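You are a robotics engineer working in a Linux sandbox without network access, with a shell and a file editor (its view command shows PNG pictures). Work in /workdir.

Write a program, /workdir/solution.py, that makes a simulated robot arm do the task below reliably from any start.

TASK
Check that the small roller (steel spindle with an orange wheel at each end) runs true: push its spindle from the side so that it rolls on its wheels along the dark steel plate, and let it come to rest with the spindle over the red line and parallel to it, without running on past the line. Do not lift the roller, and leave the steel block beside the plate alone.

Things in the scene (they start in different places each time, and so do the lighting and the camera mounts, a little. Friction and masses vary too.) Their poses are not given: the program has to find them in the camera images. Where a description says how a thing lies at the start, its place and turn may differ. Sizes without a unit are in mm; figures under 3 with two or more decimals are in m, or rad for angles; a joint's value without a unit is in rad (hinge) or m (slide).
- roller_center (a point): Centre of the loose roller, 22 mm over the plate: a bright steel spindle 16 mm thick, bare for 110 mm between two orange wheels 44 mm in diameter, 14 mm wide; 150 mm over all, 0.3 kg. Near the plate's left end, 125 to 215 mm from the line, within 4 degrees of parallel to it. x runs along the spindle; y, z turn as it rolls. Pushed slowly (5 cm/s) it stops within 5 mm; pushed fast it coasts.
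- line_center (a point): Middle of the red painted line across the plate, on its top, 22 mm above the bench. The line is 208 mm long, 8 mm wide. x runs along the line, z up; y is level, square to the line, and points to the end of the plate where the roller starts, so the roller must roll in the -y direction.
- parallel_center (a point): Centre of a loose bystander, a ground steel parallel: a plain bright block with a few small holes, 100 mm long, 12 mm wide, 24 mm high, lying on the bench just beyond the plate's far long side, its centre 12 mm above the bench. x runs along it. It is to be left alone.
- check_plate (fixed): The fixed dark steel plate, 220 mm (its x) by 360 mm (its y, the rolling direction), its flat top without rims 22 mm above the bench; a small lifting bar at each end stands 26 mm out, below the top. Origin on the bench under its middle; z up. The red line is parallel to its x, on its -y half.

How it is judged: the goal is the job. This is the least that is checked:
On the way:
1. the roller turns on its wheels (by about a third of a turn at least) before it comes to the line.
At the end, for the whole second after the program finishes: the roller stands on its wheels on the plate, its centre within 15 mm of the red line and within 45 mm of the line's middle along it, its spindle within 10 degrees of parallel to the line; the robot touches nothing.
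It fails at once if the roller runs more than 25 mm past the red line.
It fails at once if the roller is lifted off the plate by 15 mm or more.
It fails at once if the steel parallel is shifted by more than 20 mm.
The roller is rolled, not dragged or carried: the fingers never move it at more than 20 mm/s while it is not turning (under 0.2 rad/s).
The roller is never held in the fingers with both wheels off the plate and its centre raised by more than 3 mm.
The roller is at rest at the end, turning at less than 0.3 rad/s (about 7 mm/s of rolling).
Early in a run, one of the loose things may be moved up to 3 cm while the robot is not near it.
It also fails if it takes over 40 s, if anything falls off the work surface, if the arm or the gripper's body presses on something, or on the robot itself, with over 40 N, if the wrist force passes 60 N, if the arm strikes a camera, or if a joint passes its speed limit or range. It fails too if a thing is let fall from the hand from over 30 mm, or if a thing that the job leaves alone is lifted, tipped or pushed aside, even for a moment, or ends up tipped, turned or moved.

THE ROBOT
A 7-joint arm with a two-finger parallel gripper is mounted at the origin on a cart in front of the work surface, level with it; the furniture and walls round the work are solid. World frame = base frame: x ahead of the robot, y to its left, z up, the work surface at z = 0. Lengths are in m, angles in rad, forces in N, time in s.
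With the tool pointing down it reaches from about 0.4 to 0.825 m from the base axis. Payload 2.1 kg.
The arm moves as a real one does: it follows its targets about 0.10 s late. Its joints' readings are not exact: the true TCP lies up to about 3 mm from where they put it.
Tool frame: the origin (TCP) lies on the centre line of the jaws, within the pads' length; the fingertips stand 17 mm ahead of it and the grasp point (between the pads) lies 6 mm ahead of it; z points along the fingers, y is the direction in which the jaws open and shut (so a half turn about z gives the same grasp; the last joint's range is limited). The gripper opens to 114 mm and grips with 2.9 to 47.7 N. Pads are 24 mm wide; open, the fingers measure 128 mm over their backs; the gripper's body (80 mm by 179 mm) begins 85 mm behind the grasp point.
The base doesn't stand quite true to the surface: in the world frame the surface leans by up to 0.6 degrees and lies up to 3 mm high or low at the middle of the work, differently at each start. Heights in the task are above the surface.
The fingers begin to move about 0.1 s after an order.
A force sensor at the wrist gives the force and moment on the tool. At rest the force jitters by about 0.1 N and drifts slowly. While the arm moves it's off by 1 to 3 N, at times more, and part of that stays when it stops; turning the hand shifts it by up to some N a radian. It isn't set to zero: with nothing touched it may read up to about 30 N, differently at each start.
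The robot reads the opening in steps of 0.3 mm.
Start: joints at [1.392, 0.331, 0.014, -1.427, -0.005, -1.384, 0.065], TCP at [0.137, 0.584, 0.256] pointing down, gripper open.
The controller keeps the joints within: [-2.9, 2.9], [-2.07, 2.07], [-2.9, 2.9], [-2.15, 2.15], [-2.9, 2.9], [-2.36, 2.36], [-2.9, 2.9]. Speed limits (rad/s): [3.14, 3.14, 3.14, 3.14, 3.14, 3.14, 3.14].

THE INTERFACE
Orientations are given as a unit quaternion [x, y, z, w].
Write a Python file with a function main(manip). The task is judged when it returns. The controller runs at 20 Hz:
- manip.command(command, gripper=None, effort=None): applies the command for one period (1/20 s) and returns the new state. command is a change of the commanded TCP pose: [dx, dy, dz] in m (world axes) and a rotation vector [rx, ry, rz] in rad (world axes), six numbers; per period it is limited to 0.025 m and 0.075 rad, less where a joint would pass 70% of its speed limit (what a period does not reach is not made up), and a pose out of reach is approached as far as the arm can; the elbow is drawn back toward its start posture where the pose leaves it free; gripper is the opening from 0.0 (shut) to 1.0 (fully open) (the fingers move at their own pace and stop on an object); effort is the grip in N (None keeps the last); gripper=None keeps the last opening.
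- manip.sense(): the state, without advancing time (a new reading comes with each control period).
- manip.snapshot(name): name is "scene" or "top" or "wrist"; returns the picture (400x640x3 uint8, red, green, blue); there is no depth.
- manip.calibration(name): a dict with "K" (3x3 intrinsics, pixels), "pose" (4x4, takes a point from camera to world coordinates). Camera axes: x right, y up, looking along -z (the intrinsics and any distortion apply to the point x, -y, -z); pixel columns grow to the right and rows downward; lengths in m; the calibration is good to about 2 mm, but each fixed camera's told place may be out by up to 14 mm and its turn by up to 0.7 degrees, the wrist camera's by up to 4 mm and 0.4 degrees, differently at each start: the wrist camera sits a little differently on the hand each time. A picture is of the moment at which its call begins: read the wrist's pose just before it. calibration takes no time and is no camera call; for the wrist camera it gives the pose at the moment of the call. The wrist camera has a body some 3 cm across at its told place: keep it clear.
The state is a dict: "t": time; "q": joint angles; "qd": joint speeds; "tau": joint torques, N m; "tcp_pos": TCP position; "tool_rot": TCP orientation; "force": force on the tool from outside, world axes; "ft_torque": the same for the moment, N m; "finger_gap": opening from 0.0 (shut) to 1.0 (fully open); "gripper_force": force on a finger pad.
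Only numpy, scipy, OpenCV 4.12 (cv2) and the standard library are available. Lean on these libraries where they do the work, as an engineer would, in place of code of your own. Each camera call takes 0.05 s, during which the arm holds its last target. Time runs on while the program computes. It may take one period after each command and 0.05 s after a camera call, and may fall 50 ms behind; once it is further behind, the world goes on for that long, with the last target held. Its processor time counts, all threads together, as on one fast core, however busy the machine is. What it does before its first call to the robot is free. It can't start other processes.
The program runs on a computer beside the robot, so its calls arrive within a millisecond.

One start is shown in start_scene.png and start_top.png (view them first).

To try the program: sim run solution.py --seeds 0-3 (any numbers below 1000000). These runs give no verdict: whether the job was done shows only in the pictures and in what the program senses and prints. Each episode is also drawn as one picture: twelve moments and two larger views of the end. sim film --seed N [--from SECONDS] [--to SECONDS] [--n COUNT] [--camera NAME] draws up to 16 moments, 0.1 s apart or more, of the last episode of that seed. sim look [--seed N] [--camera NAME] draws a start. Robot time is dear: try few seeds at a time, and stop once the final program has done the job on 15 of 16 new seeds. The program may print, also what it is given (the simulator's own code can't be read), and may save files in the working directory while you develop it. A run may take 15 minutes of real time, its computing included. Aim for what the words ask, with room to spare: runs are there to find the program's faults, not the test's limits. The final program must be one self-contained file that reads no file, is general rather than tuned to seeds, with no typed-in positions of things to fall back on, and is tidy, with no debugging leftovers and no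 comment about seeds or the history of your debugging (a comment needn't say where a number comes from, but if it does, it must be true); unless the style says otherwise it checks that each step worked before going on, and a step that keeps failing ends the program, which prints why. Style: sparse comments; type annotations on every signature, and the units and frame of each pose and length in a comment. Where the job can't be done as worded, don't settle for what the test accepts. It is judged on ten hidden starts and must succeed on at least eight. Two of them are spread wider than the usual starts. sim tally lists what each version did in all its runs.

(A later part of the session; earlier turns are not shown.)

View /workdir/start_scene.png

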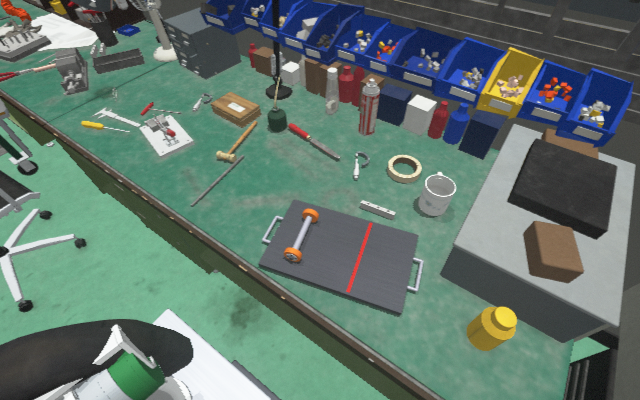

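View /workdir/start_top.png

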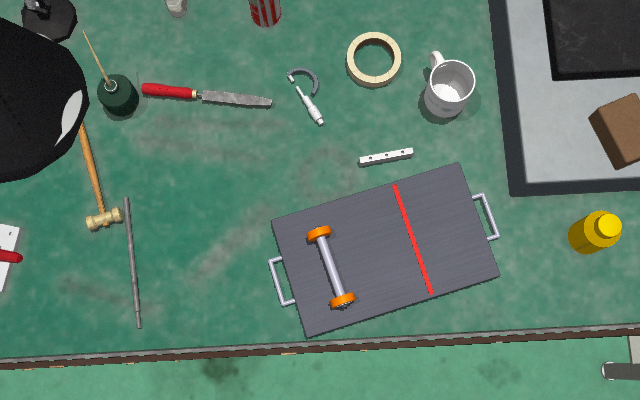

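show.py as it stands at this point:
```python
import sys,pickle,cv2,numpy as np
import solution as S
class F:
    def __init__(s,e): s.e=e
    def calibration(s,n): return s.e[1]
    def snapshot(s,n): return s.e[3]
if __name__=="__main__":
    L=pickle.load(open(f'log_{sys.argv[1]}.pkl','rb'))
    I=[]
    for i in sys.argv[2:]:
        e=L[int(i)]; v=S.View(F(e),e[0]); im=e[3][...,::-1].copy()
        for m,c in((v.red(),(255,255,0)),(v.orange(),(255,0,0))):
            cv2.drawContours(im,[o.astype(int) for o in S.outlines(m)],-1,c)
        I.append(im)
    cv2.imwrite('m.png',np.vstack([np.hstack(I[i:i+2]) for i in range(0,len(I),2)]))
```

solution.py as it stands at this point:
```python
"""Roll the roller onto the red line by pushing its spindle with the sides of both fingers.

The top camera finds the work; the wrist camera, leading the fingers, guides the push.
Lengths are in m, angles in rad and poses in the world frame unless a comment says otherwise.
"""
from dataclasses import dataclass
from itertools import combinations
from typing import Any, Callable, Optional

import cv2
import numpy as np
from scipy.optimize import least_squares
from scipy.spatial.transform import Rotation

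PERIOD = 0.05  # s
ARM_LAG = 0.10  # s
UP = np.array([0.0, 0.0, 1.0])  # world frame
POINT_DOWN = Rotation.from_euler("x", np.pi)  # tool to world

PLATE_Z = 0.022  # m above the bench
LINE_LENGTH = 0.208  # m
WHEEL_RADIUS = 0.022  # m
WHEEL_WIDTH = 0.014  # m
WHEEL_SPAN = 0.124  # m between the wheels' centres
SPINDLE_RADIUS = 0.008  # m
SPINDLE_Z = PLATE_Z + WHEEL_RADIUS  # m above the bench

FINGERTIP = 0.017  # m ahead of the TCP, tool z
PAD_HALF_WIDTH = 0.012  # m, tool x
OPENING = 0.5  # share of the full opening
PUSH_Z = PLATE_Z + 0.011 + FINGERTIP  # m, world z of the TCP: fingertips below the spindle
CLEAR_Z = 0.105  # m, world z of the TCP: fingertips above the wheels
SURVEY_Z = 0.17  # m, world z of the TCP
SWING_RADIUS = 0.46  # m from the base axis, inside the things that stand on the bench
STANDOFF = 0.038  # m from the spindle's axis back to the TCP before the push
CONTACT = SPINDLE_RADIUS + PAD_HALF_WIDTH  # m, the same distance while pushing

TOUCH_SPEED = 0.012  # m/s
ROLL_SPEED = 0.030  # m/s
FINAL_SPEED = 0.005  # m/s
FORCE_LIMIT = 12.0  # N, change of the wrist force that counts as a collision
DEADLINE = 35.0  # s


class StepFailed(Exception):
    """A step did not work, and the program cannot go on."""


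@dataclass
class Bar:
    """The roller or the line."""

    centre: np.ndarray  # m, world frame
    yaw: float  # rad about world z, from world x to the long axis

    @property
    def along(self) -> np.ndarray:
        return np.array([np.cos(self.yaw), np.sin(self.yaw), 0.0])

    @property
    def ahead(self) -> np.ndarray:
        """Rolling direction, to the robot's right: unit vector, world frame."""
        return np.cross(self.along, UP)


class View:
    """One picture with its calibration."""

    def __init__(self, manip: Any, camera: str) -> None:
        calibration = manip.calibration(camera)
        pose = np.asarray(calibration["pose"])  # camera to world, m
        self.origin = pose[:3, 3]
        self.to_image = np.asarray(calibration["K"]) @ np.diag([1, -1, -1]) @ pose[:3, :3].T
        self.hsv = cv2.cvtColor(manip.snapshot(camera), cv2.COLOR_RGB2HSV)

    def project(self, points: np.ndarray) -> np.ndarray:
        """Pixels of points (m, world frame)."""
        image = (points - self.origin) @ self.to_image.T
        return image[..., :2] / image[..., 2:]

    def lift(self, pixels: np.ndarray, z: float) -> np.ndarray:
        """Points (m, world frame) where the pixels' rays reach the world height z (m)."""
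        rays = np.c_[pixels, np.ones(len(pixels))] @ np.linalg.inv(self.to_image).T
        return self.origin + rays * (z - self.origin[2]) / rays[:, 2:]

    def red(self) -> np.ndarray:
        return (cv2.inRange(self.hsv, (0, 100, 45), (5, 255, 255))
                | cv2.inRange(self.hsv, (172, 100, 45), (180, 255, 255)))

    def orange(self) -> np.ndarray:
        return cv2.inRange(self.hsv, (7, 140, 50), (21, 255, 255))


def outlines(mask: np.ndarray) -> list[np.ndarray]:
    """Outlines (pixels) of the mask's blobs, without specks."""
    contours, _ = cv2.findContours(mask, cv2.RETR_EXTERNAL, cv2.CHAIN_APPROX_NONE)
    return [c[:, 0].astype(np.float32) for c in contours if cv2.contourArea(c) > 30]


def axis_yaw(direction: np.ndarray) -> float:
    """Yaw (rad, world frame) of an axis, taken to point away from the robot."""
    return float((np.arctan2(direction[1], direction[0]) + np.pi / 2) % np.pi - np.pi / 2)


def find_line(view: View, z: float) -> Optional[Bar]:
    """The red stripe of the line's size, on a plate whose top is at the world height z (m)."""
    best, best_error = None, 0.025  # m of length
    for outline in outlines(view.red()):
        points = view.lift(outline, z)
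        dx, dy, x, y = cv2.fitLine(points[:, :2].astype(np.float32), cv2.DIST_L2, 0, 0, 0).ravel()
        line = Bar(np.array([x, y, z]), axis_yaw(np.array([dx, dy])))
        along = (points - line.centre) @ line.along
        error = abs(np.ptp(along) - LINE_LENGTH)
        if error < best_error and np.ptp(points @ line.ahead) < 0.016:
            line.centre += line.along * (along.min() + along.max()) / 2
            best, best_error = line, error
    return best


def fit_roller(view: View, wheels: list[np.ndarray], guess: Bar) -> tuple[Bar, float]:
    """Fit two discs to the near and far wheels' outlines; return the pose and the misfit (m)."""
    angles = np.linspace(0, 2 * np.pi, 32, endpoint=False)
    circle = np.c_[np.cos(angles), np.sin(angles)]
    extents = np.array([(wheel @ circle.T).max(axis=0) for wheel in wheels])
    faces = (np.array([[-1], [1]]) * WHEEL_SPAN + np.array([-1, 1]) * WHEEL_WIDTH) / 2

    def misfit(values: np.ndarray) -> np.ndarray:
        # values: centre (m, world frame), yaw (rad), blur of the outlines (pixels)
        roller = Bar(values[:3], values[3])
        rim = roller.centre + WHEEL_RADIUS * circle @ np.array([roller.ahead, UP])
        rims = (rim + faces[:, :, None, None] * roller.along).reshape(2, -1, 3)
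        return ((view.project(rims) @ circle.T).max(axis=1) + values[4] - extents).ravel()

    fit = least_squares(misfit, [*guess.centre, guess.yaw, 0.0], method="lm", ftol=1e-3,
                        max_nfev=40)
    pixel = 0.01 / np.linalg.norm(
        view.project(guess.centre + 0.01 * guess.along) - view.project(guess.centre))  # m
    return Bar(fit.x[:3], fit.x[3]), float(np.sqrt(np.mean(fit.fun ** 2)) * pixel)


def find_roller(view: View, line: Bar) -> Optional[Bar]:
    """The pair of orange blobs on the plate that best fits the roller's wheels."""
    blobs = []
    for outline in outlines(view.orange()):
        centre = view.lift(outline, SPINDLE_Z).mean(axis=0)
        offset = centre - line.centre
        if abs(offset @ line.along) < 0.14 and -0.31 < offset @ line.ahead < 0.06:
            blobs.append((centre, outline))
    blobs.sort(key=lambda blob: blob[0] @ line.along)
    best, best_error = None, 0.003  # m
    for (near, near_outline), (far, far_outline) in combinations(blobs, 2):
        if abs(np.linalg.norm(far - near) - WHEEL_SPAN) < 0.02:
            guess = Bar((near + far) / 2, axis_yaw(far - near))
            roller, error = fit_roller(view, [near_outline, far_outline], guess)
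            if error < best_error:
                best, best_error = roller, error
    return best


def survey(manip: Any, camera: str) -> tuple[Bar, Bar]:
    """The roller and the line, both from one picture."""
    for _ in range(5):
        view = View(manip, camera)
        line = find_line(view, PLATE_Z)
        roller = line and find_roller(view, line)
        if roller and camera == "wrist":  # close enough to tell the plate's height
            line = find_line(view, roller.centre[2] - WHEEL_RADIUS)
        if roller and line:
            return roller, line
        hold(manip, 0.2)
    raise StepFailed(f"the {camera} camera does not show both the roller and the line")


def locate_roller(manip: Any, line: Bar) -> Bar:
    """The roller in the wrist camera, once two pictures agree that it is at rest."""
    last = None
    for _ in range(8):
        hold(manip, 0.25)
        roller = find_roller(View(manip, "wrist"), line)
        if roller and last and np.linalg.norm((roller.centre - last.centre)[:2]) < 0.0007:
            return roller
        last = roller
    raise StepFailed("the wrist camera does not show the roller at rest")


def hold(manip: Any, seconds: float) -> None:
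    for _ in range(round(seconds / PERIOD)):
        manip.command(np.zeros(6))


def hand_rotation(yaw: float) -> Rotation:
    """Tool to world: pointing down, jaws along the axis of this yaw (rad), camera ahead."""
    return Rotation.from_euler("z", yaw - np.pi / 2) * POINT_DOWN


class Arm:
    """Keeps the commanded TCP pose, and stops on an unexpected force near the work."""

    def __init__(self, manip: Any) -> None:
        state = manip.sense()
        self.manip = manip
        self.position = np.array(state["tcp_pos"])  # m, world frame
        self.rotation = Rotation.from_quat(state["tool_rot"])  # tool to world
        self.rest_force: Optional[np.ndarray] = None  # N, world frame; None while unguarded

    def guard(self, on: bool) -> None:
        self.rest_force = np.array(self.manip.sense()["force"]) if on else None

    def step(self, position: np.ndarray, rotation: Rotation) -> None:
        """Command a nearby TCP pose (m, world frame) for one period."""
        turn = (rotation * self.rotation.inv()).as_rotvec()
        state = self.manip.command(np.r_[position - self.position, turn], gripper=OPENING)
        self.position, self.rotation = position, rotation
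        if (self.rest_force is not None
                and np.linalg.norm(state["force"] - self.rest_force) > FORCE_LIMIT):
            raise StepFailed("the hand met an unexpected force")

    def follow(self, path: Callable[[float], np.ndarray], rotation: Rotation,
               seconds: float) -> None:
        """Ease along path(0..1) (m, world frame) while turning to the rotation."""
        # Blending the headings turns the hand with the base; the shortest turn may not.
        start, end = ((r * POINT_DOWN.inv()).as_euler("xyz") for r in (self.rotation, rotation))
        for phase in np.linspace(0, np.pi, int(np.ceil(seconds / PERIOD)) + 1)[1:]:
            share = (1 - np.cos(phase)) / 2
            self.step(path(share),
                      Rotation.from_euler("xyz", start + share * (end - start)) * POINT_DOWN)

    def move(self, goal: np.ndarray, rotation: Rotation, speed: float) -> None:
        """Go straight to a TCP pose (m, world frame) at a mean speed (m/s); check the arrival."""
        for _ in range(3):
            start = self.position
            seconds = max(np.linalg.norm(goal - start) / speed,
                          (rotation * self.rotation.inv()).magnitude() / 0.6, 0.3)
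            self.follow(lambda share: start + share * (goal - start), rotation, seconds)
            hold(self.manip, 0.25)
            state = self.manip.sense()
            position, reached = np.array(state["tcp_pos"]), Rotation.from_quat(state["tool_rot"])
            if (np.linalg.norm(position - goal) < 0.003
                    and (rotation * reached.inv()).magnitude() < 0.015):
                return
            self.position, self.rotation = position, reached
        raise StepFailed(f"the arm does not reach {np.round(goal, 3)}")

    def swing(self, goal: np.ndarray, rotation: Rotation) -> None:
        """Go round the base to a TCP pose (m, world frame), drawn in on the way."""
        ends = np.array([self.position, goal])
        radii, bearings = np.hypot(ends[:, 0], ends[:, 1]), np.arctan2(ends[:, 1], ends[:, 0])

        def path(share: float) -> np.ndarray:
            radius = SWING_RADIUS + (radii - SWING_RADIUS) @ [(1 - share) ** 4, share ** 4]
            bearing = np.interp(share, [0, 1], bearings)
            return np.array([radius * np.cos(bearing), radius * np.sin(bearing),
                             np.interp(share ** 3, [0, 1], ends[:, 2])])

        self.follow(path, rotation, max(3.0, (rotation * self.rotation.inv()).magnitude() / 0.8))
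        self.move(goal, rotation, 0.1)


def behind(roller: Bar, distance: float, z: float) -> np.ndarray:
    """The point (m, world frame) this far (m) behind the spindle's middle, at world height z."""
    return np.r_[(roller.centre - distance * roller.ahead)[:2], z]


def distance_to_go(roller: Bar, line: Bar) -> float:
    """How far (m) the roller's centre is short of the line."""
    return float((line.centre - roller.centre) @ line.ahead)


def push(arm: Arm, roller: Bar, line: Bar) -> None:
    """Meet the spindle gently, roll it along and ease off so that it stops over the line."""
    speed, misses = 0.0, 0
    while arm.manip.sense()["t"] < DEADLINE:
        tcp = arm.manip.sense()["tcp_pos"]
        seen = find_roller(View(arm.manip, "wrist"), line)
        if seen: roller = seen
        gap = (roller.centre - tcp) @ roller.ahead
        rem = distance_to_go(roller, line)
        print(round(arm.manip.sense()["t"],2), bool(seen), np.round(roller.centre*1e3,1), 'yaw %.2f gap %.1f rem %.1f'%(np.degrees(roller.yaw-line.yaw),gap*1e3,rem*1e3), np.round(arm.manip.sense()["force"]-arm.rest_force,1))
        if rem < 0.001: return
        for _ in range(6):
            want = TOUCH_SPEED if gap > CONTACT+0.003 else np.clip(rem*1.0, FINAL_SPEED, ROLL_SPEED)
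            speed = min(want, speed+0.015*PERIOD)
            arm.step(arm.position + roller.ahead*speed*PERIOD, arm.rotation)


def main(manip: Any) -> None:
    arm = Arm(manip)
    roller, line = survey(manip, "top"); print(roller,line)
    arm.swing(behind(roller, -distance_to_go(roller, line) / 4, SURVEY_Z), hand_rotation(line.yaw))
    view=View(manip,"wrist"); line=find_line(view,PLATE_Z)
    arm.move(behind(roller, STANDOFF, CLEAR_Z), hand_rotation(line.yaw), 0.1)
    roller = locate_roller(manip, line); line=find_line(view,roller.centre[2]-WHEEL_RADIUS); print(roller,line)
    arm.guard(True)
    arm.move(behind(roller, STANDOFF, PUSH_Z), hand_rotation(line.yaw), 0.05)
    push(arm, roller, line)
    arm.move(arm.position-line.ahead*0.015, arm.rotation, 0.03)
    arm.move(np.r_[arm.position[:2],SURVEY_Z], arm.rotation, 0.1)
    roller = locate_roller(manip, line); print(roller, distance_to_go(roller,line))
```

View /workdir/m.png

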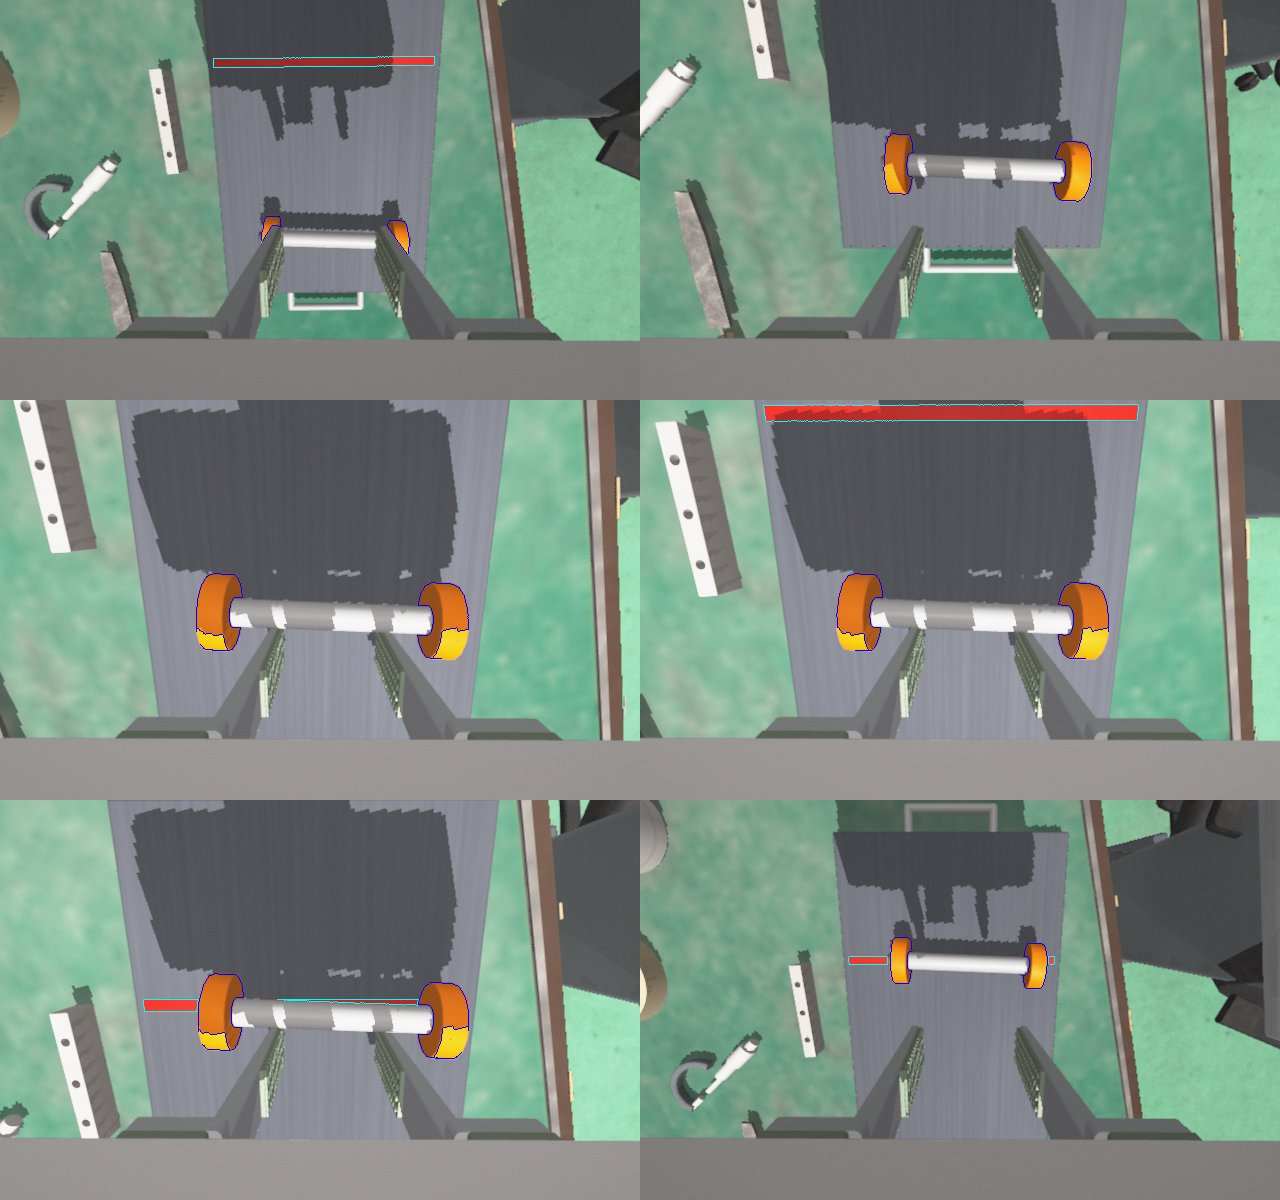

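```bash
cd /workdir; python3 - <<'E'
s=open('solution.py').read()
s=s.replace('''        return cv2.inRange(self.hsv, (7, 140, 50), (21, 255, 255))''','''        # Brightly lit orange saturates to yellow.
        return cv2.inRange(self.hsv, (7, 120, 50), (32, 255, 255))''')
a=s.index('PUSH_Z ='); b=s.index('class StepFailed')
s=s[:a]+'''TIP_DEPTH = 0.011  # m of fingertip below the spindle's axis: halfway to the plate
CLEAR_Z = 0.105  # m, world z of the TCP with the fingertips above the wheels
SURVEY_Z = 0.17  # m, world z of the TCP
SWING_RADIUS = 0.46  # m from the base axis
LINE_VIEW = 0.10  # m from the line back to the TCP while looking at it
ROLLER_VIEW = 0.065  # m from the spindle's axis back to the TCP while looking at it
STANDOFF = 0.036  # m, the same distance while the fingers go down
BACK_OFF = 0.012  # m, against the rolling direction

TOUCH_SPEED = 0.012  # m/s
ROLL_SPEED = 0.035  # m/s
FINAL_SPEED = 0.005  # m/s
ACCELERATION = 0.025  # m/s^2
BRAKING_TIME = 0.8  # s: distance to go over speed
ON_LINE = 0.003  # m from the line's axis to the roller's centre
FORCE_LIMIT = 10.0  # N, change of the wrist force that counts as a collision
DEADLINE = 35.0  # s


'''+s[b:]
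s=s.replace('PAD_HALF_WIDTH = 0.012  # m, tool x\n','')
a=s.index('def survey('); b=s.index('def locate_roller')
s=s[:a]+'''def survey(manip: Any) -> tuple[Bar, Bar]:
    """The roller and the line, both from one picture of a fixed camera."""
    for camera in ("top", "scene") * 3:
        view = View(manip, camera)
        line = find_line(view, PLATE_Z)
        roller = line and find_roller(view, line)
        if roller:
            return roller, line
        hold(manip, 0.2)
    raise StepFailed("no fixed camera shows both the roller and the line")


def locate_line(manip: Any) -> Bar:
    """The line in the wrist camera."""
    for _ in range(5):
        line = find_line(View(manip, "wrist"), PLATE_Z)
        if line:
            return line
        hold(manip, 0.2)
    raise StepFailed("the wrist camera does not show the line")


'''+s[b:]
s=s.replace('''        hold(manip, 0.25)
        roller = find_roller(View(manip, "wrist"), line)''','''        roller = find_roller(View(manip, "wrist"), line)''').replace('''        last = roller
''','''        last = roller
        hold(manip, 0.25)
''')
s=s.replace("LINE_VIEW = 0.10  # m from the line back to the TCP while looking at it","LINE_VIEW = 0.08  # m from the line back to the TCP: the wrist camera is about over the line")
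s=s.replace('''def behind(roller: Bar, distance: float, z: float) -> np.ndarray:
    """The point (m, world frame) this far (m) behind the spindle's middle, at world height z."""
    return np.r_[(roller.centre - distance * roller.ahead)[:2], z]''','''def behind(bar: Bar, distance: float, z: float) -> np.ndarray:
    """The point (m, world frame) this far (m) behind the bar's middle, at world height z (m)."""
    return np.r_[(bar.centre - distance * bar.ahead)[:2], z]''')
s=s.replace('''        self.follow(path, rotation, max(3.0, (rotation * self.rotation.inv()).magnitude() / 0.8))''','''        self.follow(path, rotation, SWING_TIME)''').replace('''TOUCH_SPEED = 0.012''','''SWING_TIME = 3.8  # s
TOUCH_SPEED = 0.012''')
a=s.index('def push(')
s=s[:a]+'''def lower_behind_roller(arm: Arm, line: Bar) -> Bar:
    """Line the fingers up behind the spindle and lower them; return the roller's pose."""
    for _ in range(4):
        roller = locate_roller(arm.manip, line)
        hover, rotation = behind(roller, STANDOFF, CLEAR_Z), hand_rotation(roller.yaw)
        if np.linalg.norm(hover - arm.position) < 0.004:
            # The seen and the nominal height are about equally uncertain.
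            spindle_z = (roller.centre[2] + SPINDLE_Z) / 2  # m, world z
            arm.guard(True)
            arm.move(behind(roller, STANDOFF, spindle_z - TIP_DEPTH + FINGERTIP), rotation, 0.05)
            return roller
        arm.move(hover, rotation, 0.07)
    raise StepFailed("the fingers do not line up behind the spindle")


def push(arm: Arm, start: Bar, line: Bar) -> None:
    """Meet the spindle gently, roll it along and ease off so that it stops over the line."""
    speed, misses = 0.0, 0
    while arm.manip.sense()["t"] < DEADLINE:
        tcp = arm.manip.sense()["tcp_pos"]  # m, world frame
        roller = find_roller(View(arm.manip, "wrist"), line)
        if roller is None:
            speed, misses = speed / 2, misses + 1
            if misses == 8:
                raise StepFailed("the wrist camera lost the roller during the push")
            continue
        misses = 0
        if (roller.centre - tcp) @ roller.ahead < SPINDLE_RADIUS:
            raise StepFailed("the fingers missed the spindle")
        left = distance_to_go(roller, line) - speed * ARM_LAG  # m still to be commanded
        rolling = (roller.centre - start.centre) @ start.ahead > 0.003
        for _ in range(6):
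            if left <= 0:
                return
            wanted = np.clip(left / BRAKING_TIME, FINAL_SPEED,
                             ROLL_SPEED if rolling else TOUCH_SPEED)
            speed = min(wanted, speed + ACCELERATION * PERIOD)
            arm.step(arm.position + speed * PERIOD * roller.ahead, arm.rotation)
            left -= speed * PERIOD
    raise StepFailed("time ran out during the push")


def roll_to_line(arm: Arm) -> tuple[Bar, Bar]:
    """Do the job; return the poses of the resting roller and of the line."""
    roller, rough_line = survey(arm.manip)
    arm.swing(behind(rough_line, LINE_VIEW, SURVEY_Z), hand_rotation(rough_line.yaw))
    line = locate_line(arm.manip)
    roller.centre += line.centre - rough_line.centre  # takes out the fixed camera's offset
    arm.move(behind(roller, ROLLER_VIEW, CLEAR_Z), hand_rotation(roller.yaw), 0.14)
    roller = lower_behind_roller(arm, line)
    for _ in range(3):
        push(arm, roller, line)
        arm.move(arm.position - BACK_OFF * roller.ahead, arm.rotation, 0.025)
        roller = locate_roller(arm.manip, line)
        left = distance_to_go(roller, line)  # m
        if left < -ON_LINE:
            raise StepFailed(f"the roller ran {-1000 * left:.1f} mm past the line")
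        if left < ON_LINE:
            return roller, line
    raise StepFailed("the roller keeps stopping short of the line")


def withdraw(arm: Arm) -> None:
    """Take the hand back from the spindle and up."""
    arm.guard(False)
    if arm.position[2] < CLEAR_Z:
        arm.move(arm.position - arm.rotation.apply([BACK_OFF, 0, 0]), arm.rotation, 0.04)
        arm.move(np.r_[arm.position[:2], SURVEY_Z], arm.rotation, 0.12)


def main(manip: Any) -> None:
    arm = Arm(manip)
    try:
        roller, line = roll_to_line(arm)
        print(f"Roller at rest: {1000 * distance_to_go(roller, line):+.1f} mm short of the line, "
              f"{1000 * (roller.centre - line.centre) @ line.along:+.1f} mm along it, "
              f"{np.degrees(roller.yaw - line.yaw):+.1f} degrees from parallel.")
    except StepFailed as failure:
        print(f"Stopped: {failure}.")
    try:
        withdraw(arm)
    except StepFailed as failure:
        print(f"Could not withdraw: {failure}.")
'''
open('solution.py','w').write(s)
E
cat solution.py hook.txt > dev.py; sim run dev.py --seeds 3-8
cat > ana.py <<'E'
import sys,glob,os,pickle,numpy as np,solution as S
from show import F
for f in sorted(glob.glob('log_*.pkl'),key=os.path.getmtime):
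    L=pickle.load(open(f,'rb')); V=[S.View(F(e),e[0]) for e in L]
    l0=S.find_line(V[0],.022); r0=S.find_roller(V[0],l0); l=S.find_line(V[1],.022); R=[S.find_roller(v,l) for v in V[2:]]
    d=lambda r,l:'%.1f/%.1f/%.1f'%(S.distance_to_go(r,l)*1e3,(r.centre-l.centre)@l.along*1e3,np.degrees(r.yaw-l.yaw))
    r=R[-1]; v=V[-1]; P=v.lift(np.argwhere(v.red())[:,::-1],r.centre[2]-.022); o=P-r.centre
    k=(abs(o@l.ahead)<.015)&(abs(o@l.along)>.085)&(abs((P-l.centre)@l.along)<.104)
    g=[(x.centre-e[2]['tcp_pos'])@x.ahead*1e3 for x,e in zip(R,L[2:]) if x][15:-2]
    print(f,'top',d(r0,l0),'wrist',d(R[0],l),'end',d(r,l),'same-image %.1f'%(np.mean(o[k]@l.ahead)*1e3),'miss',sum(x is None for x in R),'z %.1f %.1f'%(R[3].centre[2]*1e3,r.centre[2]*1e3),'gap %.1f-%.1f'%(min(g),max(g)))
d=pickle.load(open('d0.pkl','rb'))
for n in('top','scene'):
    v=S.View(F((n,d[n][0],0,d[n][1])),n); l=S.find_line(v,.022); print(l,l and S.find_roller(v,l))
E
python3 ana.py
```

```text
seed 3: ran (23.1 s)
  peaks (forces smoothed over 0.04 s; joint_speed as a share of its limit): {'wrist_N': 0.77, 'joint_speed': 0.2}
  printed:
    tag 2361
    Roller at rest: -0.1 mm short of the line, +8.5 mm along it, +0.3 degrees from parallel.
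seed 4: ran (23.85 s)
  peaks (forces smoothed over 0.04 s; joint_speed as a share of its limit): {'wrist_N': 0.94, 'joint_speed': 0.23}
  printed:
    tag 9990
    Roller at rest: -0.0 mm short of the line, +13.3 mm along it, -0.1 degrees from parallel.
seed 5: ran (24.45 s)
  peaks (forces smoothed over 0.04 s; joint_speed as a share of its limit): {'wrist_N': 0.9, 'joint_speed': 0.2}
  printed:
    tag 9344
    Roller at rest: -0.1 mm short of the line, -24.6 mm along it, -1.8 degrees from parallel.
seed 6: ran (22.51 s, 0.06 s of it while the program computed)
  peaks (forces smoothed over 0.04 s; joint_speed as a share of its limit): {'wrist_N': 0.86, 'joint_speed': 0.19}
  printed:
    tag 3119
    Roller at rest: -0.0 mm short of the line, +12.7 mm along it, +2.4 degrees from parallel.
seed 7: ran (22.35 s)
  peaks (forces smoothed over 0.04 s; joint_speed as a share of its limit): {'wrist_N': 1.0, 'joint_speed': 0.23}
  printed:
    tag 1367
    Roller at rest: -0.0 mm short of the line, +7.6 mm along it, -1.4 degrees from parallel.
seed 8: ran (23.75 s)
  peaks (forces smoothed over 0.04 s; joint_speed as a share of its limit): {'wrist_N': 0.86, 'joint_speed': 0.2}
  printed:
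    tag 2533
    Roller at rest: -0.0 mm short of the line, -20.6 mm along it, -1.7 degrees from parallel.
seed 3 drawn, picture: /workdir/pics/film_11_3.png
seed 4 drawn, picture: /workdir/pics/film_11_4.png
seed 5 drawn, picture: /workdir/pics/film_11_5.png
seed 6 drawn, picture: /workdir/pics/film_11_6.png
seed 7 drawn, picture: /workdir/pics/film_11_7.png
seed 8 drawn, picture: /workdir/pics/film_11_8.png
6 run
log_9418.pkl top 148.4/3.6/0.0 wrist 149.8/2.5/0.2 end 1.4/1.8/0.1 same-image 1.1 miss 0 z 45.8 45.9 gap 18.1-18.1
log_9193.pkl top 168.2/-10.4/-2.4 wrist 168.7/-8.6/-2.5 end -0.1/-16.2/-2.4 same-image 0.3 miss 0 z 44.2 43.8 gap 17.9-18.1
log_2361.pkl top 153.9/9.1/0.2 wrist 153.7/9.7/0.1 end -0.1/8.5/0.3 same-image 0.2 miss 0 z 42.6 42.3 gap 19.7-19.9
log_3119.pkl top 147.0/7.0/2.6 wrist 146.1/8.1/2.4 end -0.0/12.7/2.4 same-image 0.2 miss 0 z 50.9 50.2 gap 19.3-19.7
log_9990.pkl top 176.4/16.3/-0.3 wrist 177.2/15.8/-0.1 end -0.0/13.3/-0.1 same-image 0.4 miss 0 z 44.8 45.2 gap 20.6-20.8
log_9344.pkl top 198.8/-15.3/-1.5 wrist 199.9/-17.6/-1.8 end -0.1/-24.6/-1.8 same-image -0.2 miss 0 z 43.1 41.0 gap 22.7-23.0
log_1367.pkl top 152.9/10.2/-1.5 wrist 153.2/13.4/-1.5 end -0.0/7.6/-1.4 same-image 0.5 miss 0 z 47.4 45.8 gap 19.5-19.6
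log_2533.pkl top 173.8/-15.7/-1.8 wrist 173.8/-15.1/-1.7 end -0.0/-20.6/-1.7 same-image 0.1 miss 0 z 45.7 45.6 gap 18.9-19.0
Bar(centre=array([ 0.5208248 , -0.02981887,  0.022     ]), yaw=-0.29905474185943604) Bar(centre=array([0.57380916, 0.13752548, 0.04791609]), yaw=np.float64(-0.35808948416593234))
Bar(centre=array([ 0.51346522, -0.02850957,  0.022     ]), yaw=-0.30305778980255127) Bar(centre=array([0.56388546, 0.13593696, 0.05303084]), yaw=np.float64(-0.3712010484450741))
```

View /workdir/pics/film_11_5.png

```bash
cd /workdir; python3 - <<'E'
import pickle,cv2,numpy as np,solution as S
from show import F
L=pickle.load(open('log_9344.pkl','rb')); V=[S.View(F(e),e[0]) for e in L]; l=S.find_line(V[1],.022)
T=[];p=None;d0=None
for e,v in list(zip(L,V))[6:]:
    r=S.find_roller(v,l); d=S.distance_to_go(r,l)*1e3; t=e[2]['t']; d0=d0 or d
    if p: print('%.1f:%.0f'%(d0-d,(p[1]-d)/(t-p[0])),end=' ')
    p=(t,d)
    if d0-d>.5 and len(T)<8:
        c=v.project(r.centre+r.along*.055).astype(int)
        im=cv2.resize(e[3][c[1]-50:c[1]+50,c[0]-40:c[0]+40,::-1],None,fx=4,fy=4,interpolation=cv2.INTER_CUBIC)
        cv2.putText(im,'%.1f mm'%(d0-d),(5,22),0,.7,(255,255,255),2);T.append(im)
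cv2.imwrite('m.png',np.vstack([np.hstack(T[:4]),np.hstack(T[4:])]))
E
echo; sed -n '1,55p;150,275p' solution.py
```

View /workdir/m.png

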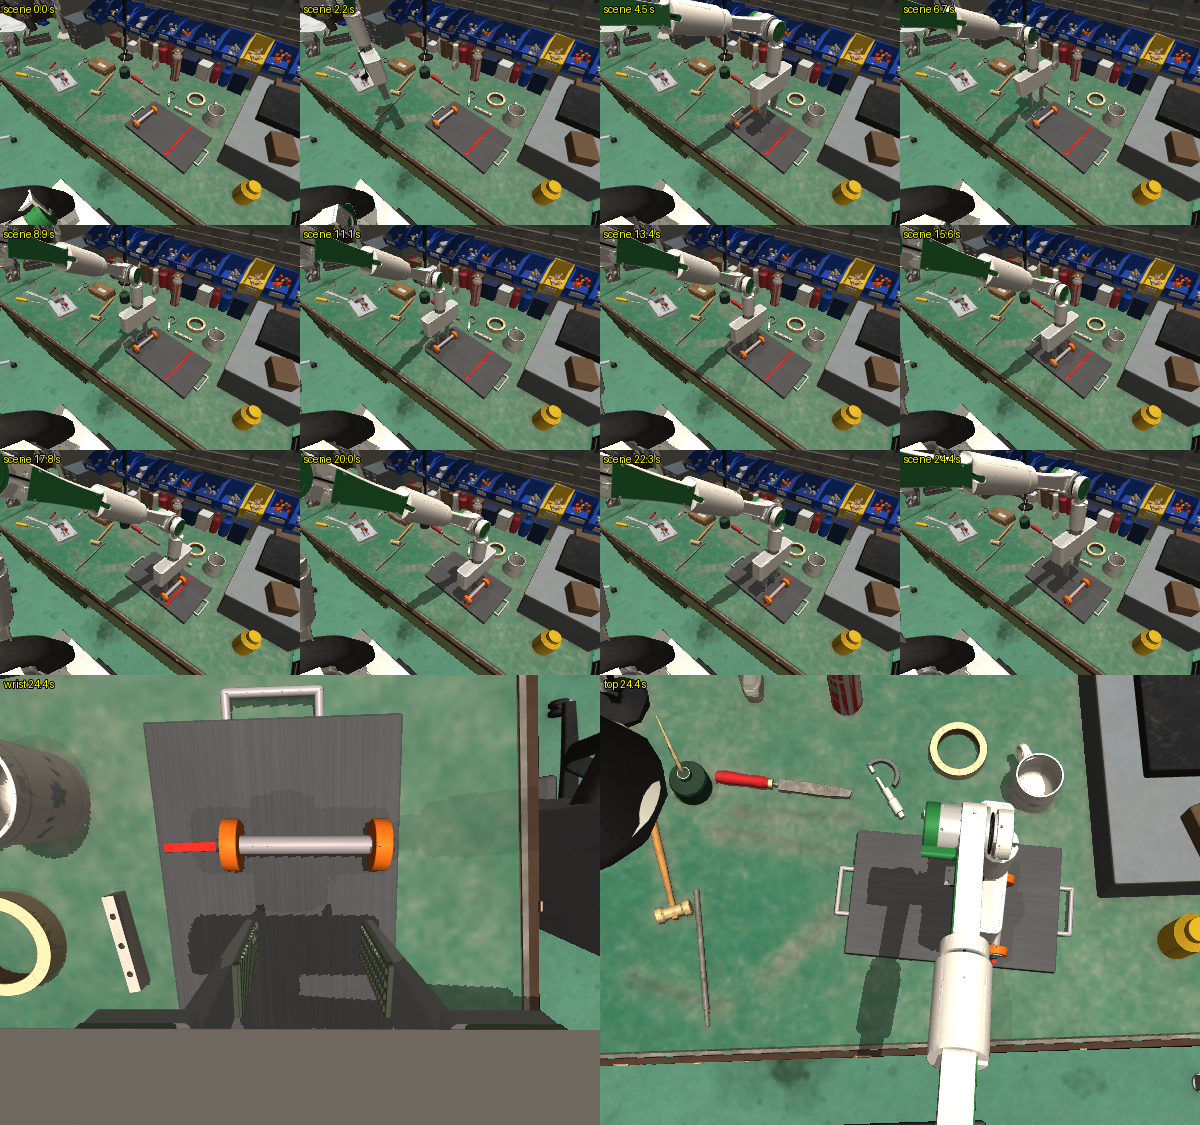

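```text
0.1:0 -0.0:-0 -0.0:-0 0.0:0 1.9:5 5.6:11 9.8:12 16.2:18 24.9:25 34.8:28 45.9:32 56.4:30 67.0:30 77.4:30 88.0:30 98.4:30 109.0:30 119.5:30 129.9:30 140.5:30 151.0:30 161.4:30 172.0:30 181.3:26 187.5:18 191.1:10 193.6:7 195.5:5 197.0:4 198.5:4 200.0:2 200.0:-0 
"""Roll the roller onto the red line by pushing its spindle with the sides of both fingers.

The top camera finds the work; the wrist camera, leading the fingers, guides the push.
Lengths are in m, angles in rad and poses in the world frame unless a comment says otherwise.
"""
from dataclasses import dataclass
from itertools import combinations
from typing import Any, Callable, Optional

import cv2
import numpy as np
from scipy.optimize import least_squares
from scipy.spatial.transform import Rotation

PERIOD = 0.05  # s
ARM_LAG = 0.10  # s
UP = np.array([0.0, 0.0, 1.0])  # world frame
POINT_DOWN = Rotation.from_euler("x", np.pi)  # tool to world

PLATE_Z = 0.022  # m above the bench
LINE_LENGTH = 0.208  # m
WHEEL_RADIUS = 0.022  # m
WHEEL_WIDTH = 0.014  # m
WHEEL_SPAN = 0.124  # m between the wheels' centres
SPINDLE_RADIUS = 0.008  # m
SPINDLE_Z = PLATE_Z + WHEEL_RADIUS  # m above the bench

FINGERTIP = 0.017  # m ahead of the TCP, tool z
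OPENING = 0.5  # share of the full opening
TIP_DEPTH = 0.011  # m of fingertip below the spindle's axis: halfway to the plate
CLEAR_Z = 0.105  # m, world z of the TCP with the fingertips above the wheels
SURVEY_Z = 0.17  # m, world z of the TCP
SWING_RADIUS = 0.46  # m from the base axis
LINE_VIEW = 0.08  # m from the line back to the TCP: the wrist camera is about over the line
ROLLER_VIEW = 0.065  # m from the spindle's axis back to the TCP while looking at it
STANDOFF = 0.036  # m, the same distance while the fingers go down
BACK_OFF = 0.012  # m, against the rolling direction

SWING_TIME = 3.8  # s
TOUCH_SPEED = 0.012  # m/s
ROLL_SPEED = 0.035  # m/s
FINAL_SPEED = 0.005  # m/s
ACCELERATION = 0.025  # m/s^2
BRAKING_TIME = 0.8  # s: distance to go over speed
ON_LINE = 0.003  # m from the line's axis to the roller's centre
FORCE_LIMIT = 10.0  # N, change of the wrist force that counts as a collision
DEADLINE = 35.0  # s


class StepFailed(Exception):
    """A step did not work, and the program cannot go on."""


@dataclass
class Bar:
    for outline in outlines(view.orange()):
        centre = view.lift(outline, SPINDLE_Z).mean(axis=0)
        offset = centre - line.centre
        if abs(offset @ line.along) < 0.14 and -0.31 < offset @ line.ahead < 0.06:
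            blobs.append((centre, outline))
    blobs.sort(key=lambda blob: blob[0] @ line.along)
    best, best_error = None, 0.003  # m
    for (near, near_outline), (far, far_outline) in combinations(blobs, 2):
        if abs(np.linalg.norm(far - near) - WHEEL_SPAN) < 0.02:
            guess = Bar((near + far) / 2, axis_yaw(far - near))
            roller, error = fit_roller(view, [near_outline, far_outline], guess)
            if error < best_error:
                best, best_error = roller, error
    return best


def survey(manip: Any) -> tuple[Bar, Bar]:
    """The roller and the line, both from one picture of a fixed camera."""
    for camera in ("top", "scene") * 3:
        view = View(manip, camera)
        line = find_line(view, PLATE_Z)
        roller = line and find_roller(view, line)
        if roller:
            return roller, line
        hold(manip, 0.2)
    raise StepFailed("no fixed camera shows both the roller and the line")


def locate_line(manip: Any) -> Bar:
    """The line in the wrist camera."""
    for _ in range(5):
        line = find_line(View(manip, "wrist"), PLATE_Z)
        if line:
            return line
        hold(manip, 0.2)
    raise StepFailed("the wrist camera does not show the line")


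def locate_roller(manip: Any, line: Bar) -> Bar:
    """The roller in the wrist camera, once two pictures agree that it is at rest."""
    last = None
    for _ in range(8):
        roller = find_roller(View(manip, "wrist"), line)
        if roller and last and np.linalg.norm((roller.centre - last.centre)[:2]) < 0.0007:
            return roller
        last = roller
        hold(manip, 0.25)
    raise StepFailed("the wrist camera does not show the roller at rest")


def hold(manip: Any, seconds: float) -> None:
    for _ in range(round(seconds / PERIOD)):
        manip.command(np.zeros(6))


def hand_rotation(yaw: float) -> Rotation:
    """Tool to world: pointing down, jaws along the axis of this yaw (rad), camera ahead."""
    return Rotation.from_euler("z", yaw - np.pi / 2) * POINT_DOWN


class Arm:
    """Keeps the commanded TCP pose, and stops on an unexpected force near the work."""

    def __init__(self, manip: Any) -> None:
        state = manip.sense()
        self.manip = manip
        self.position = np.array(state["tcp_pos"])  # m, world frame
        self.rotation = Rotation.from_quat(state["tool_rot"])  # tool to world
        self.rest_force: Optional[np.ndarray] = None  # N, world frame; None while unguarded

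    def guard(self, on: bool) -> None:
        self.rest_force = np.array(self.manip.sense()["force"]) if on else None

    def step(self, position: np.ndarray, rotation: Rotation) -> None:
        """Command a nearby TCP pose (m, world frame) for one period."""
        turn = (rotation * self.rotation.inv()).as_rotvec()
        state = self.manip.command(np.r_[position - self.position, turn], gripper=OPENING)
        self.position, self.rotation = position, rotation
        if (self.rest_force is not None
                and np.linalg.norm(state["force"] - self.rest_force) > FORCE_LIMIT):
            raise StepFailed("the hand met an unexpected force")

    def follow(self, path: Callable[[float], np.ndarray], rotation: Rotation,
               seconds: float) -> None:
        """Ease along path(0..1) (m, world frame) while turning to the rotation."""
        # Blending the headings turns the hand with the base; the shortest turn may not.
        start, end = ((r * POINT_DOWN.inv()).as_euler("xyz") for r in (self.rotation, rotation))
        for phase in np.linspace(0, np.pi, int(np.ceil(seconds / PERIOD)) + 1)[1:]:
            share = (1 - np.cos(phase)) / 2
            self.step(path(share),
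                      Rotation.from_euler("xyz", start + share * (end - start)) * POINT_DOWN)

    def move(self, goal: np.ndarray, rotation: Rotation, speed: float) -> None:
        """Go straight to a TCP pose (m, world frame) at a mean speed (m/s); check the arrival."""
        for _ in range(3):
            start = self.position
            seconds = max(np.linalg.norm(goal - start) / speed,
                          (rotation * self.rotation.inv()).magnitude() / 0.6, 0.3)
            self.follow(lambda share: start + share * (goal - start), rotation, seconds)
            hold(self.manip, 0.25)
            state = self.manip.sense()
            position, reached = np.array(state["tcp_pos"]), Rotation.from_quat(state["tool_rot"])
            if (np.linalg.norm(position - goal) < 0.003
                    and (rotation * reached.inv()).magnitude() < 0.015):
                return
            self.position, self.rotation = position, reached
        raise StepFailed(f"the arm does not reach {np.round(goal, 3)}")

    def swing(self, goal: np.ndarray, rotation: Rotation) -> None:
        """Go round the base to a TCP pose (m, world frame), drawn in on the way."""
        ends = np.array([self.position, goal])
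        radii, bearings = np.hypot(ends[:, 0], ends[:, 1]), np.arctan2(ends[:, 1], ends[:, 0])

        def path(share: float) -> np.ndarray:
            radius = SWING_RADIUS + (radii - SWING_RADIUS) @ [(1 - share) ** 4, share ** 4]
            bearing = np.interp(share, [0, 1], bearings)
            return np.array([radius * np.cos(bearing), radius * np.sin(bearing),
                             np.interp(share ** 3, [0, 1], ends[:, 2])])

        self.follow(path, rotation, SWING_TIME)
        self.move(goal, rotation, 0.1)


def behind(bar: Bar, distance: float, z: float) -> np.ndarray:
    """The point (m, world frame) this far (m) behind the bar's middle, at world height z (m)."""
    return np.r_[(bar.centre - distance * bar.ahead)[:2], z]
```

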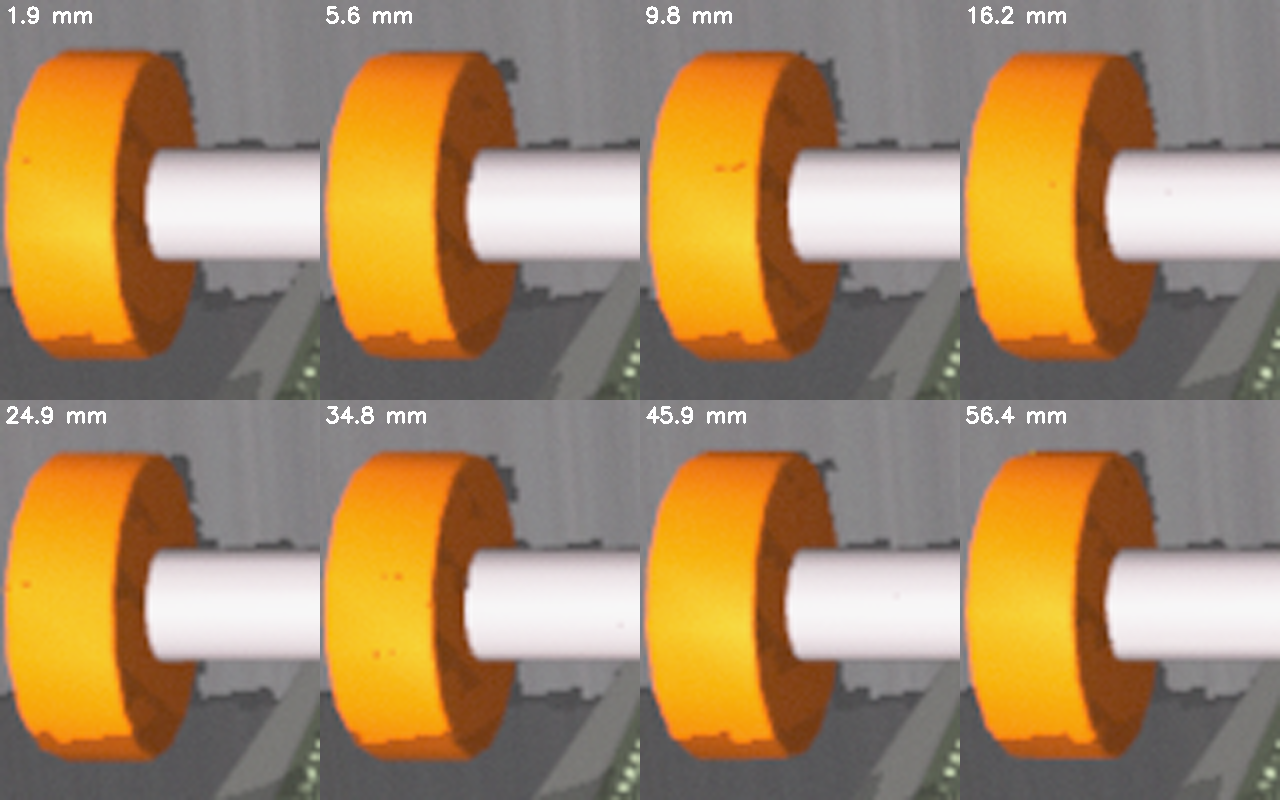

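```bash
cd /workdir; python3 - <<'E'
import pickle,glob,numpy as np
from scipy.spatial.transform import Rotation as R
for f in glob.glob('log_*.pkl'):
    L=pickle.load(open(f,'rb')); a=R.from_quat(L[10][2]['tool_rot']).apply([1,0,0])
    F=np.array([e[2]['force']@a for e in L]); print(f,'push force %.2f N'%(F[7:10].mean()-F[15:-8].mean()))
s=open('solution.py').read()
if 'MAX_SKEW' not in s:
    s=s.replace("FORCE_LIMIT = 10.0","MAX_OFFSET = 0.045  # m along the line from its middle to the roller's centre\nMAX_SKEW = np.radians(10)  # rad between the spindle and the line\nFORCE_LIMIT = 10.0")
    s=s.replace('''def withdraw(''','''def check_result(roller: Bar, line: Bar) -> None:
    offset = (roller.centre - line.centre) @ line.along  # m along the line
    skew = roller.yaw - line.yaw  # rad
    print(f"Roller at rest: {1000 * distance_to_go(roller, line):+.1f} mm short of the line, "
          f"{1000 * offset:+.1f} mm along it, {np.degrees(skew):+.1f} degrees from parallel.")
    if abs(offset) > MAX_OFFSET or abs(skew) > MAX_SKEW:
        raise StepFailed("the roller did not run true to the middle of the line")


def withdraw(''')
    a=s.index("        roller, line = roll_to_line(arm)"); b=s.index("    except StepFailed",a)
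    s=s[:a]+"        check_result(*roll_to_line(arm))\n"+s[b:]
    open('solution.py','w').write(s)
E
tail -15 solution.py; sim run solution.py --seeds 100-107
```

```text
log_2361.pkl push force 0.42 N
log_9344.pkl push force -0.09 N
log_1367.pkl push force 0.06 N
log_9990.pkl push force 0.36 N
log_2533.pkl push force 0.12 N
log_9418.pkl push force 0.23 N
log_9193.pkl push force 0.27 N
log_3119.pkl push force 0.47 N
    if arm.position[2] < CLEAR_Z:
        arm.move(arm.position - arm.rotation.apply([BACK_OFF, 0, 0]), arm.rotation, 0.04)
        arm.move(np.r_[arm.position[:2], SURVEY_Z], arm.rotation, 0.12)


def main(manip: Any) -> None:
    arm = Arm(manip)
    try:
        check_result(*roll_to_line(arm))
    except StepFailed as failure:
        print(f"Stopped: {failure}.")
    try:
        withdraw(arm)
    except StepFailed as failure:
        print(f"Could not withdraw: {failure}.")
seed 100: ran (23.0 s)
  peaks (forces smoothed over 0.04 s; joint_speed as a share of its limit): {'wrist_N': 0.94, 'joint_speed': 0.23}
  printed:
    Roller at rest: -0.1 mm short of the line, +3.6 mm along it, -1.4 degrees from parallel.
seed 101: ran (21.95 s)
  peaks (forces smoothed over 0.04 s; joint_speed as a share of its limit): {'wrist_N': 0.77, 'joint_speed': 0.22}
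  printed:
    Roller at rest: -0.1 mm short of the line, +21.1 mm along it, +1.4 degrees from parallel.
seed 102: ran (22.85 s)
  peaks (forces smoothed over 0.04 s; joint_speed as a share of its limit): {'wrist_N': 0.79, 'joint_speed': 0.24}
  printed:
    Roller at rest: -0.2 mm short of the line, +16.3 mm along it, -1.1 degrees from parallel.
seed 103: ran (24.0 s)
  peaks (forces smoothed over 0.04 s; joint_speed as a share of its limit): {'wrist_N': 0.8, 'joint_speed': 0.17}
  printed:
    Roller at rest: -0.2 mm short of the line, +12.5 mm along it, +1.7 degrees from parallel.
seed 104: ran (23.75 s)
  peaks (forces smoothed over 0.04 s; joint_speed as a share of its limit): {'wrist_N': 0.75, 'joint_speed': 0.26}
  printed:
    Roller at rest: -0.1 mm short of the line, +6.4 mm along it, +0.2 degrees from parallel.
seed 105: ran (23.15 s)
  peaks (forces smoothed over 0.04 s; joint_speed as a share of its limit): {'wrist_N': 0.99, 'joint_speed': 0.24}
  printed:
    Roller at rest: +0.0 mm short of the line, +8.5 mm along it, +1.6 degrees from parallel.
seed 106: ran (23.05 s)
  peaks (forces smoothed over 0.04 s; joint_speed as a share of its limit): {'wrist_N': 0.83, 'joint_speed': 0.19}
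  printed:
    Roller at rest: +0.0 mm short of the line, -16.7 mm along it, -2.8 degrees from parallel.
seed 107: ran (25.0 s)
  peaks (forces smoothed over 0.04 s; joint_speed as a share of its limit): {'wrist_N': 0.8, 'joint_speed': 0.17}
  printed:
    Roller at rest: +0.1 mm short of the line, -20.9 mm along it, -1.8 degrees from parallel.
seed 100 drawn, picture: /workdir/pics/film_19_100.png
seed 101 drawn, picture: /workdir/pics/film_19_101.png
seed 102 drawn, picture: /workdir/pics/film_19_102.png
seed 103 drawn, picture: /workdir/pics/film_19_103.png
seed 104 drawn, picture: /workdir/pics/film_19_104.png
seed 105 drawn, picture: /workdir/pics/film_19_105.png
seed 106 drawn, picture: /workdir/pics/film_19_106.png
seed 107 drawn, picture: /workdir/pics/film_19_107.png
8 run
```

```bash
cd /workdir; sim run solution.py --seeds 108-115 | grep -v drawn; python3 - <<'E'
import cv2,glob,numpy as np
T=[]
for s in range(100,116):
    im=cv2.imread(glob.glob(f'pics/film_*_{s}.png')[0])[675:,:600]; im=cv2.resize(im,(400,300),interpolation=cv2.INTER_AREA)[:240]
    cv2.putText(im,str(s),(340,20),0,.6,(0,255,255),2);T.append(im)
cv2.imwrite('m.png',np.vstack([np.hstack(T[i:i+4]) for i in range(0,16,4)]))
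E
sim tally
```

View /workdir/m.png

```text
seed 108: ran (24.85 s)
  peaks (forces smoothed over 0.04 s; joint_speed as a share of its limit): {'wrist_N': 0.75, 'joint_speed': 0.23}
  printed:
    Roller at rest: -0.1 mm short of the line, -1.7 mm along it, +0.4 degrees from parallel.
seed 109: ran (25.2 s)
  peaks (forces smoothed over 0.04 s; joint_speed as a share of its limit): {'wrist_N': 0.85, 'joint_speed': 0.23}
  printed:
    Roller at rest: +0.2 mm short of the line, +2.4 mm along it, +0.3 degrees from parallel.
seed 110: ran (23.0 s)
  peaks (forces smoothed over 0.04 s; joint_speed as a share of its limit): {'wrist_N': 0.79, 'joint_speed': 0.22}
  printed:
    Roller at rest: -0.1 mm short of the line, -21.7 mm along it, -1.5 degrees from parallel.
seed 111: ran (23.7 s)
  peaks (forces smoothed over 0.04 s; joint_speed as a share of its limit): {'wrist_N': 0.75, 'joint_speed': 0.19}
  printed:
    Roller at rest: +0.0 mm short of the line, -6.6 mm along it, +1.5 degrees from parallel.
seed 112: ran (23.75 s)
  peaks (forces smoothed over 0.04 s; joint_speed as a share of its limit): {'wrist_N': 0.79, 'joint_speed': 0.26}
  printed:
    Roller at rest: +0.4 mm short of the line, -1.7 mm along it, +2.4 degrees from parallel.
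seed 113: ran (22.65 s)
  peaks (forces smoothed over 0.04 s; joint_speed as a share of its limit): {'wrist_N': 0.78, 'joint_speed': 0.18}
  printed:
    Roller at rest: -0.0 mm short of the line, -15.1 mm along it, +0.7 degrees from parallel.
seed 114: ran (22.8 s)
  peaks (forces smoothed over 0.04 s; joint_speed as a share of its limit): {'wrist_N': 0.73, 'joint_speed': 0.18}
  printed:
    Roller at rest: -0.0 mm short of the line, +6.3 mm along it, -3.2 degrees from parallel.
seed 115: ran (23.85 s)
  peaks (forces smoothed over 0.04 s; joint_speed as a share of its limit): {'wrist_N': 0.79, 'joint_speed': 0.2}
  printed:
    Roller at rest: +0.0 mm short of the line, -18.9 mm along it, -2.2 degrees from parallel.
8 run
version 1, probe.py: 1 runs, on seeds 0; peak wrist force 0 N, highest fall 0 mm, largest shift of a thing to be left alone 0 mm
version 2, dev.py: 2 runs, on seeds 1-2; peak wrist force 2 N, highest fall 0 mm, largest shift of a thing to be left alone 0 mm
version 3, p2.py: 1 runs, on seeds 2; peak wrist force 2 N, highest fall 0 mm, largest shift of a thing to be left alone 0 mm
version 4, dev.py: 1 runs, on seeds 2; peak wrist force 1 N, highest fall 0 mm, largest shift of a thing to be left alone 0 mm
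version 5, dev.py: 6 runs, on seeds 3-8; peak wrist force 1 N, highest fall 0 mm, largest shift of a thing to be left alone 0 mm
version 6, solution.py as it stands: 16 runs, on seeds 100-115; peak wrist force 1 N, highest fall 0 mm, largest shift of a thing to be left alone 0 mm
```

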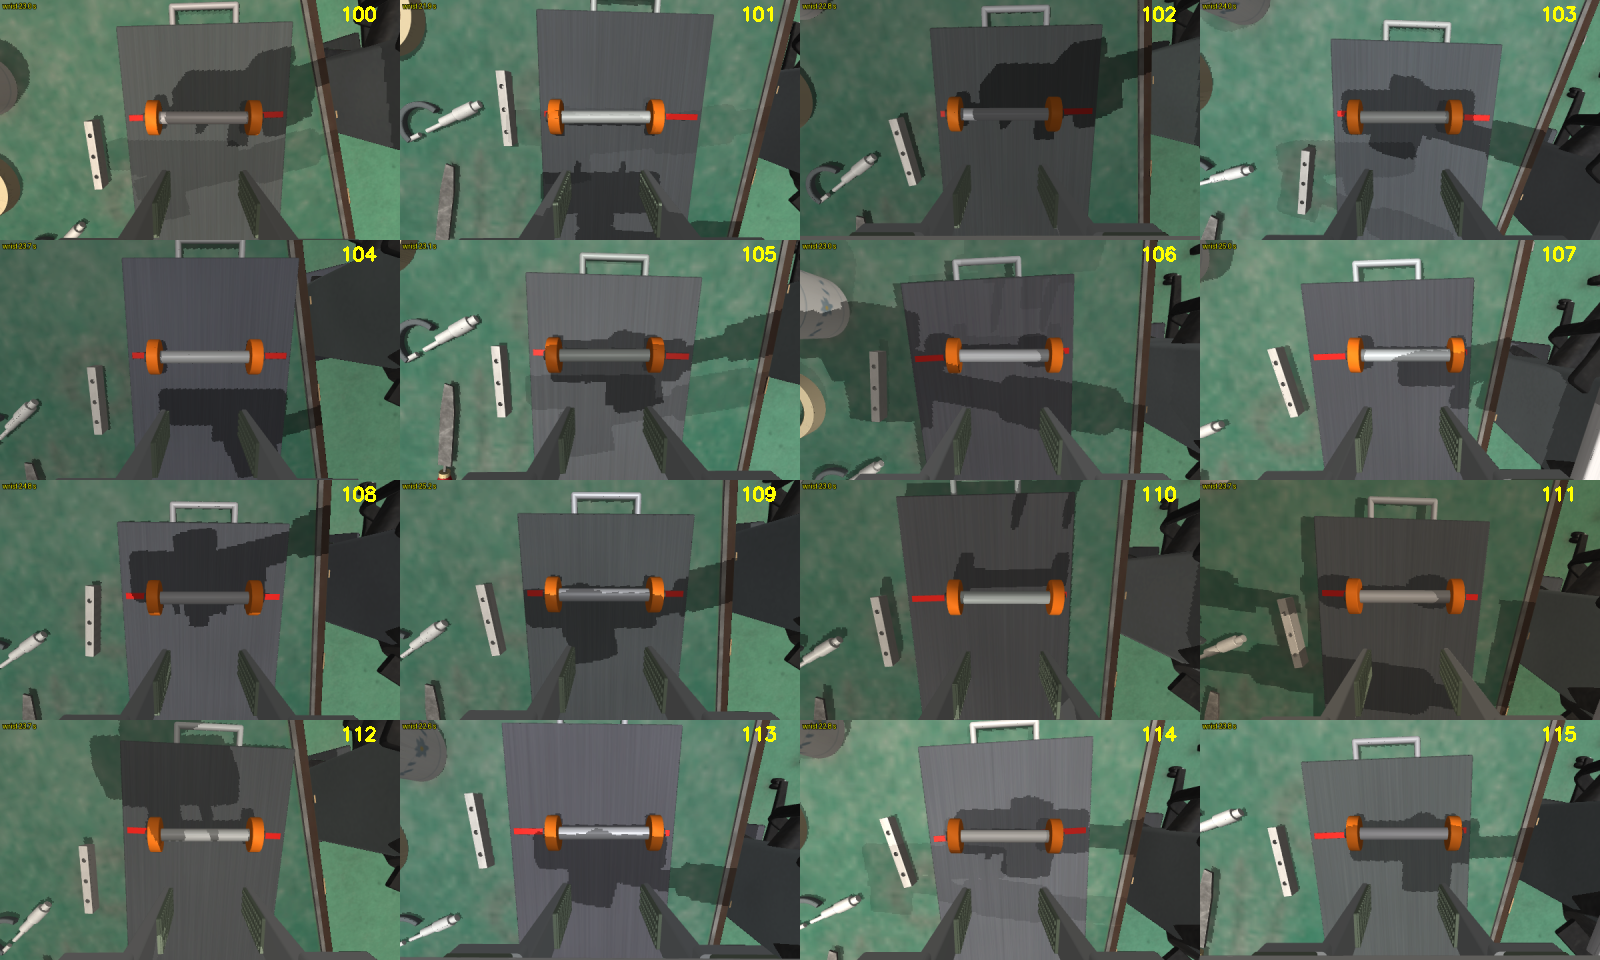

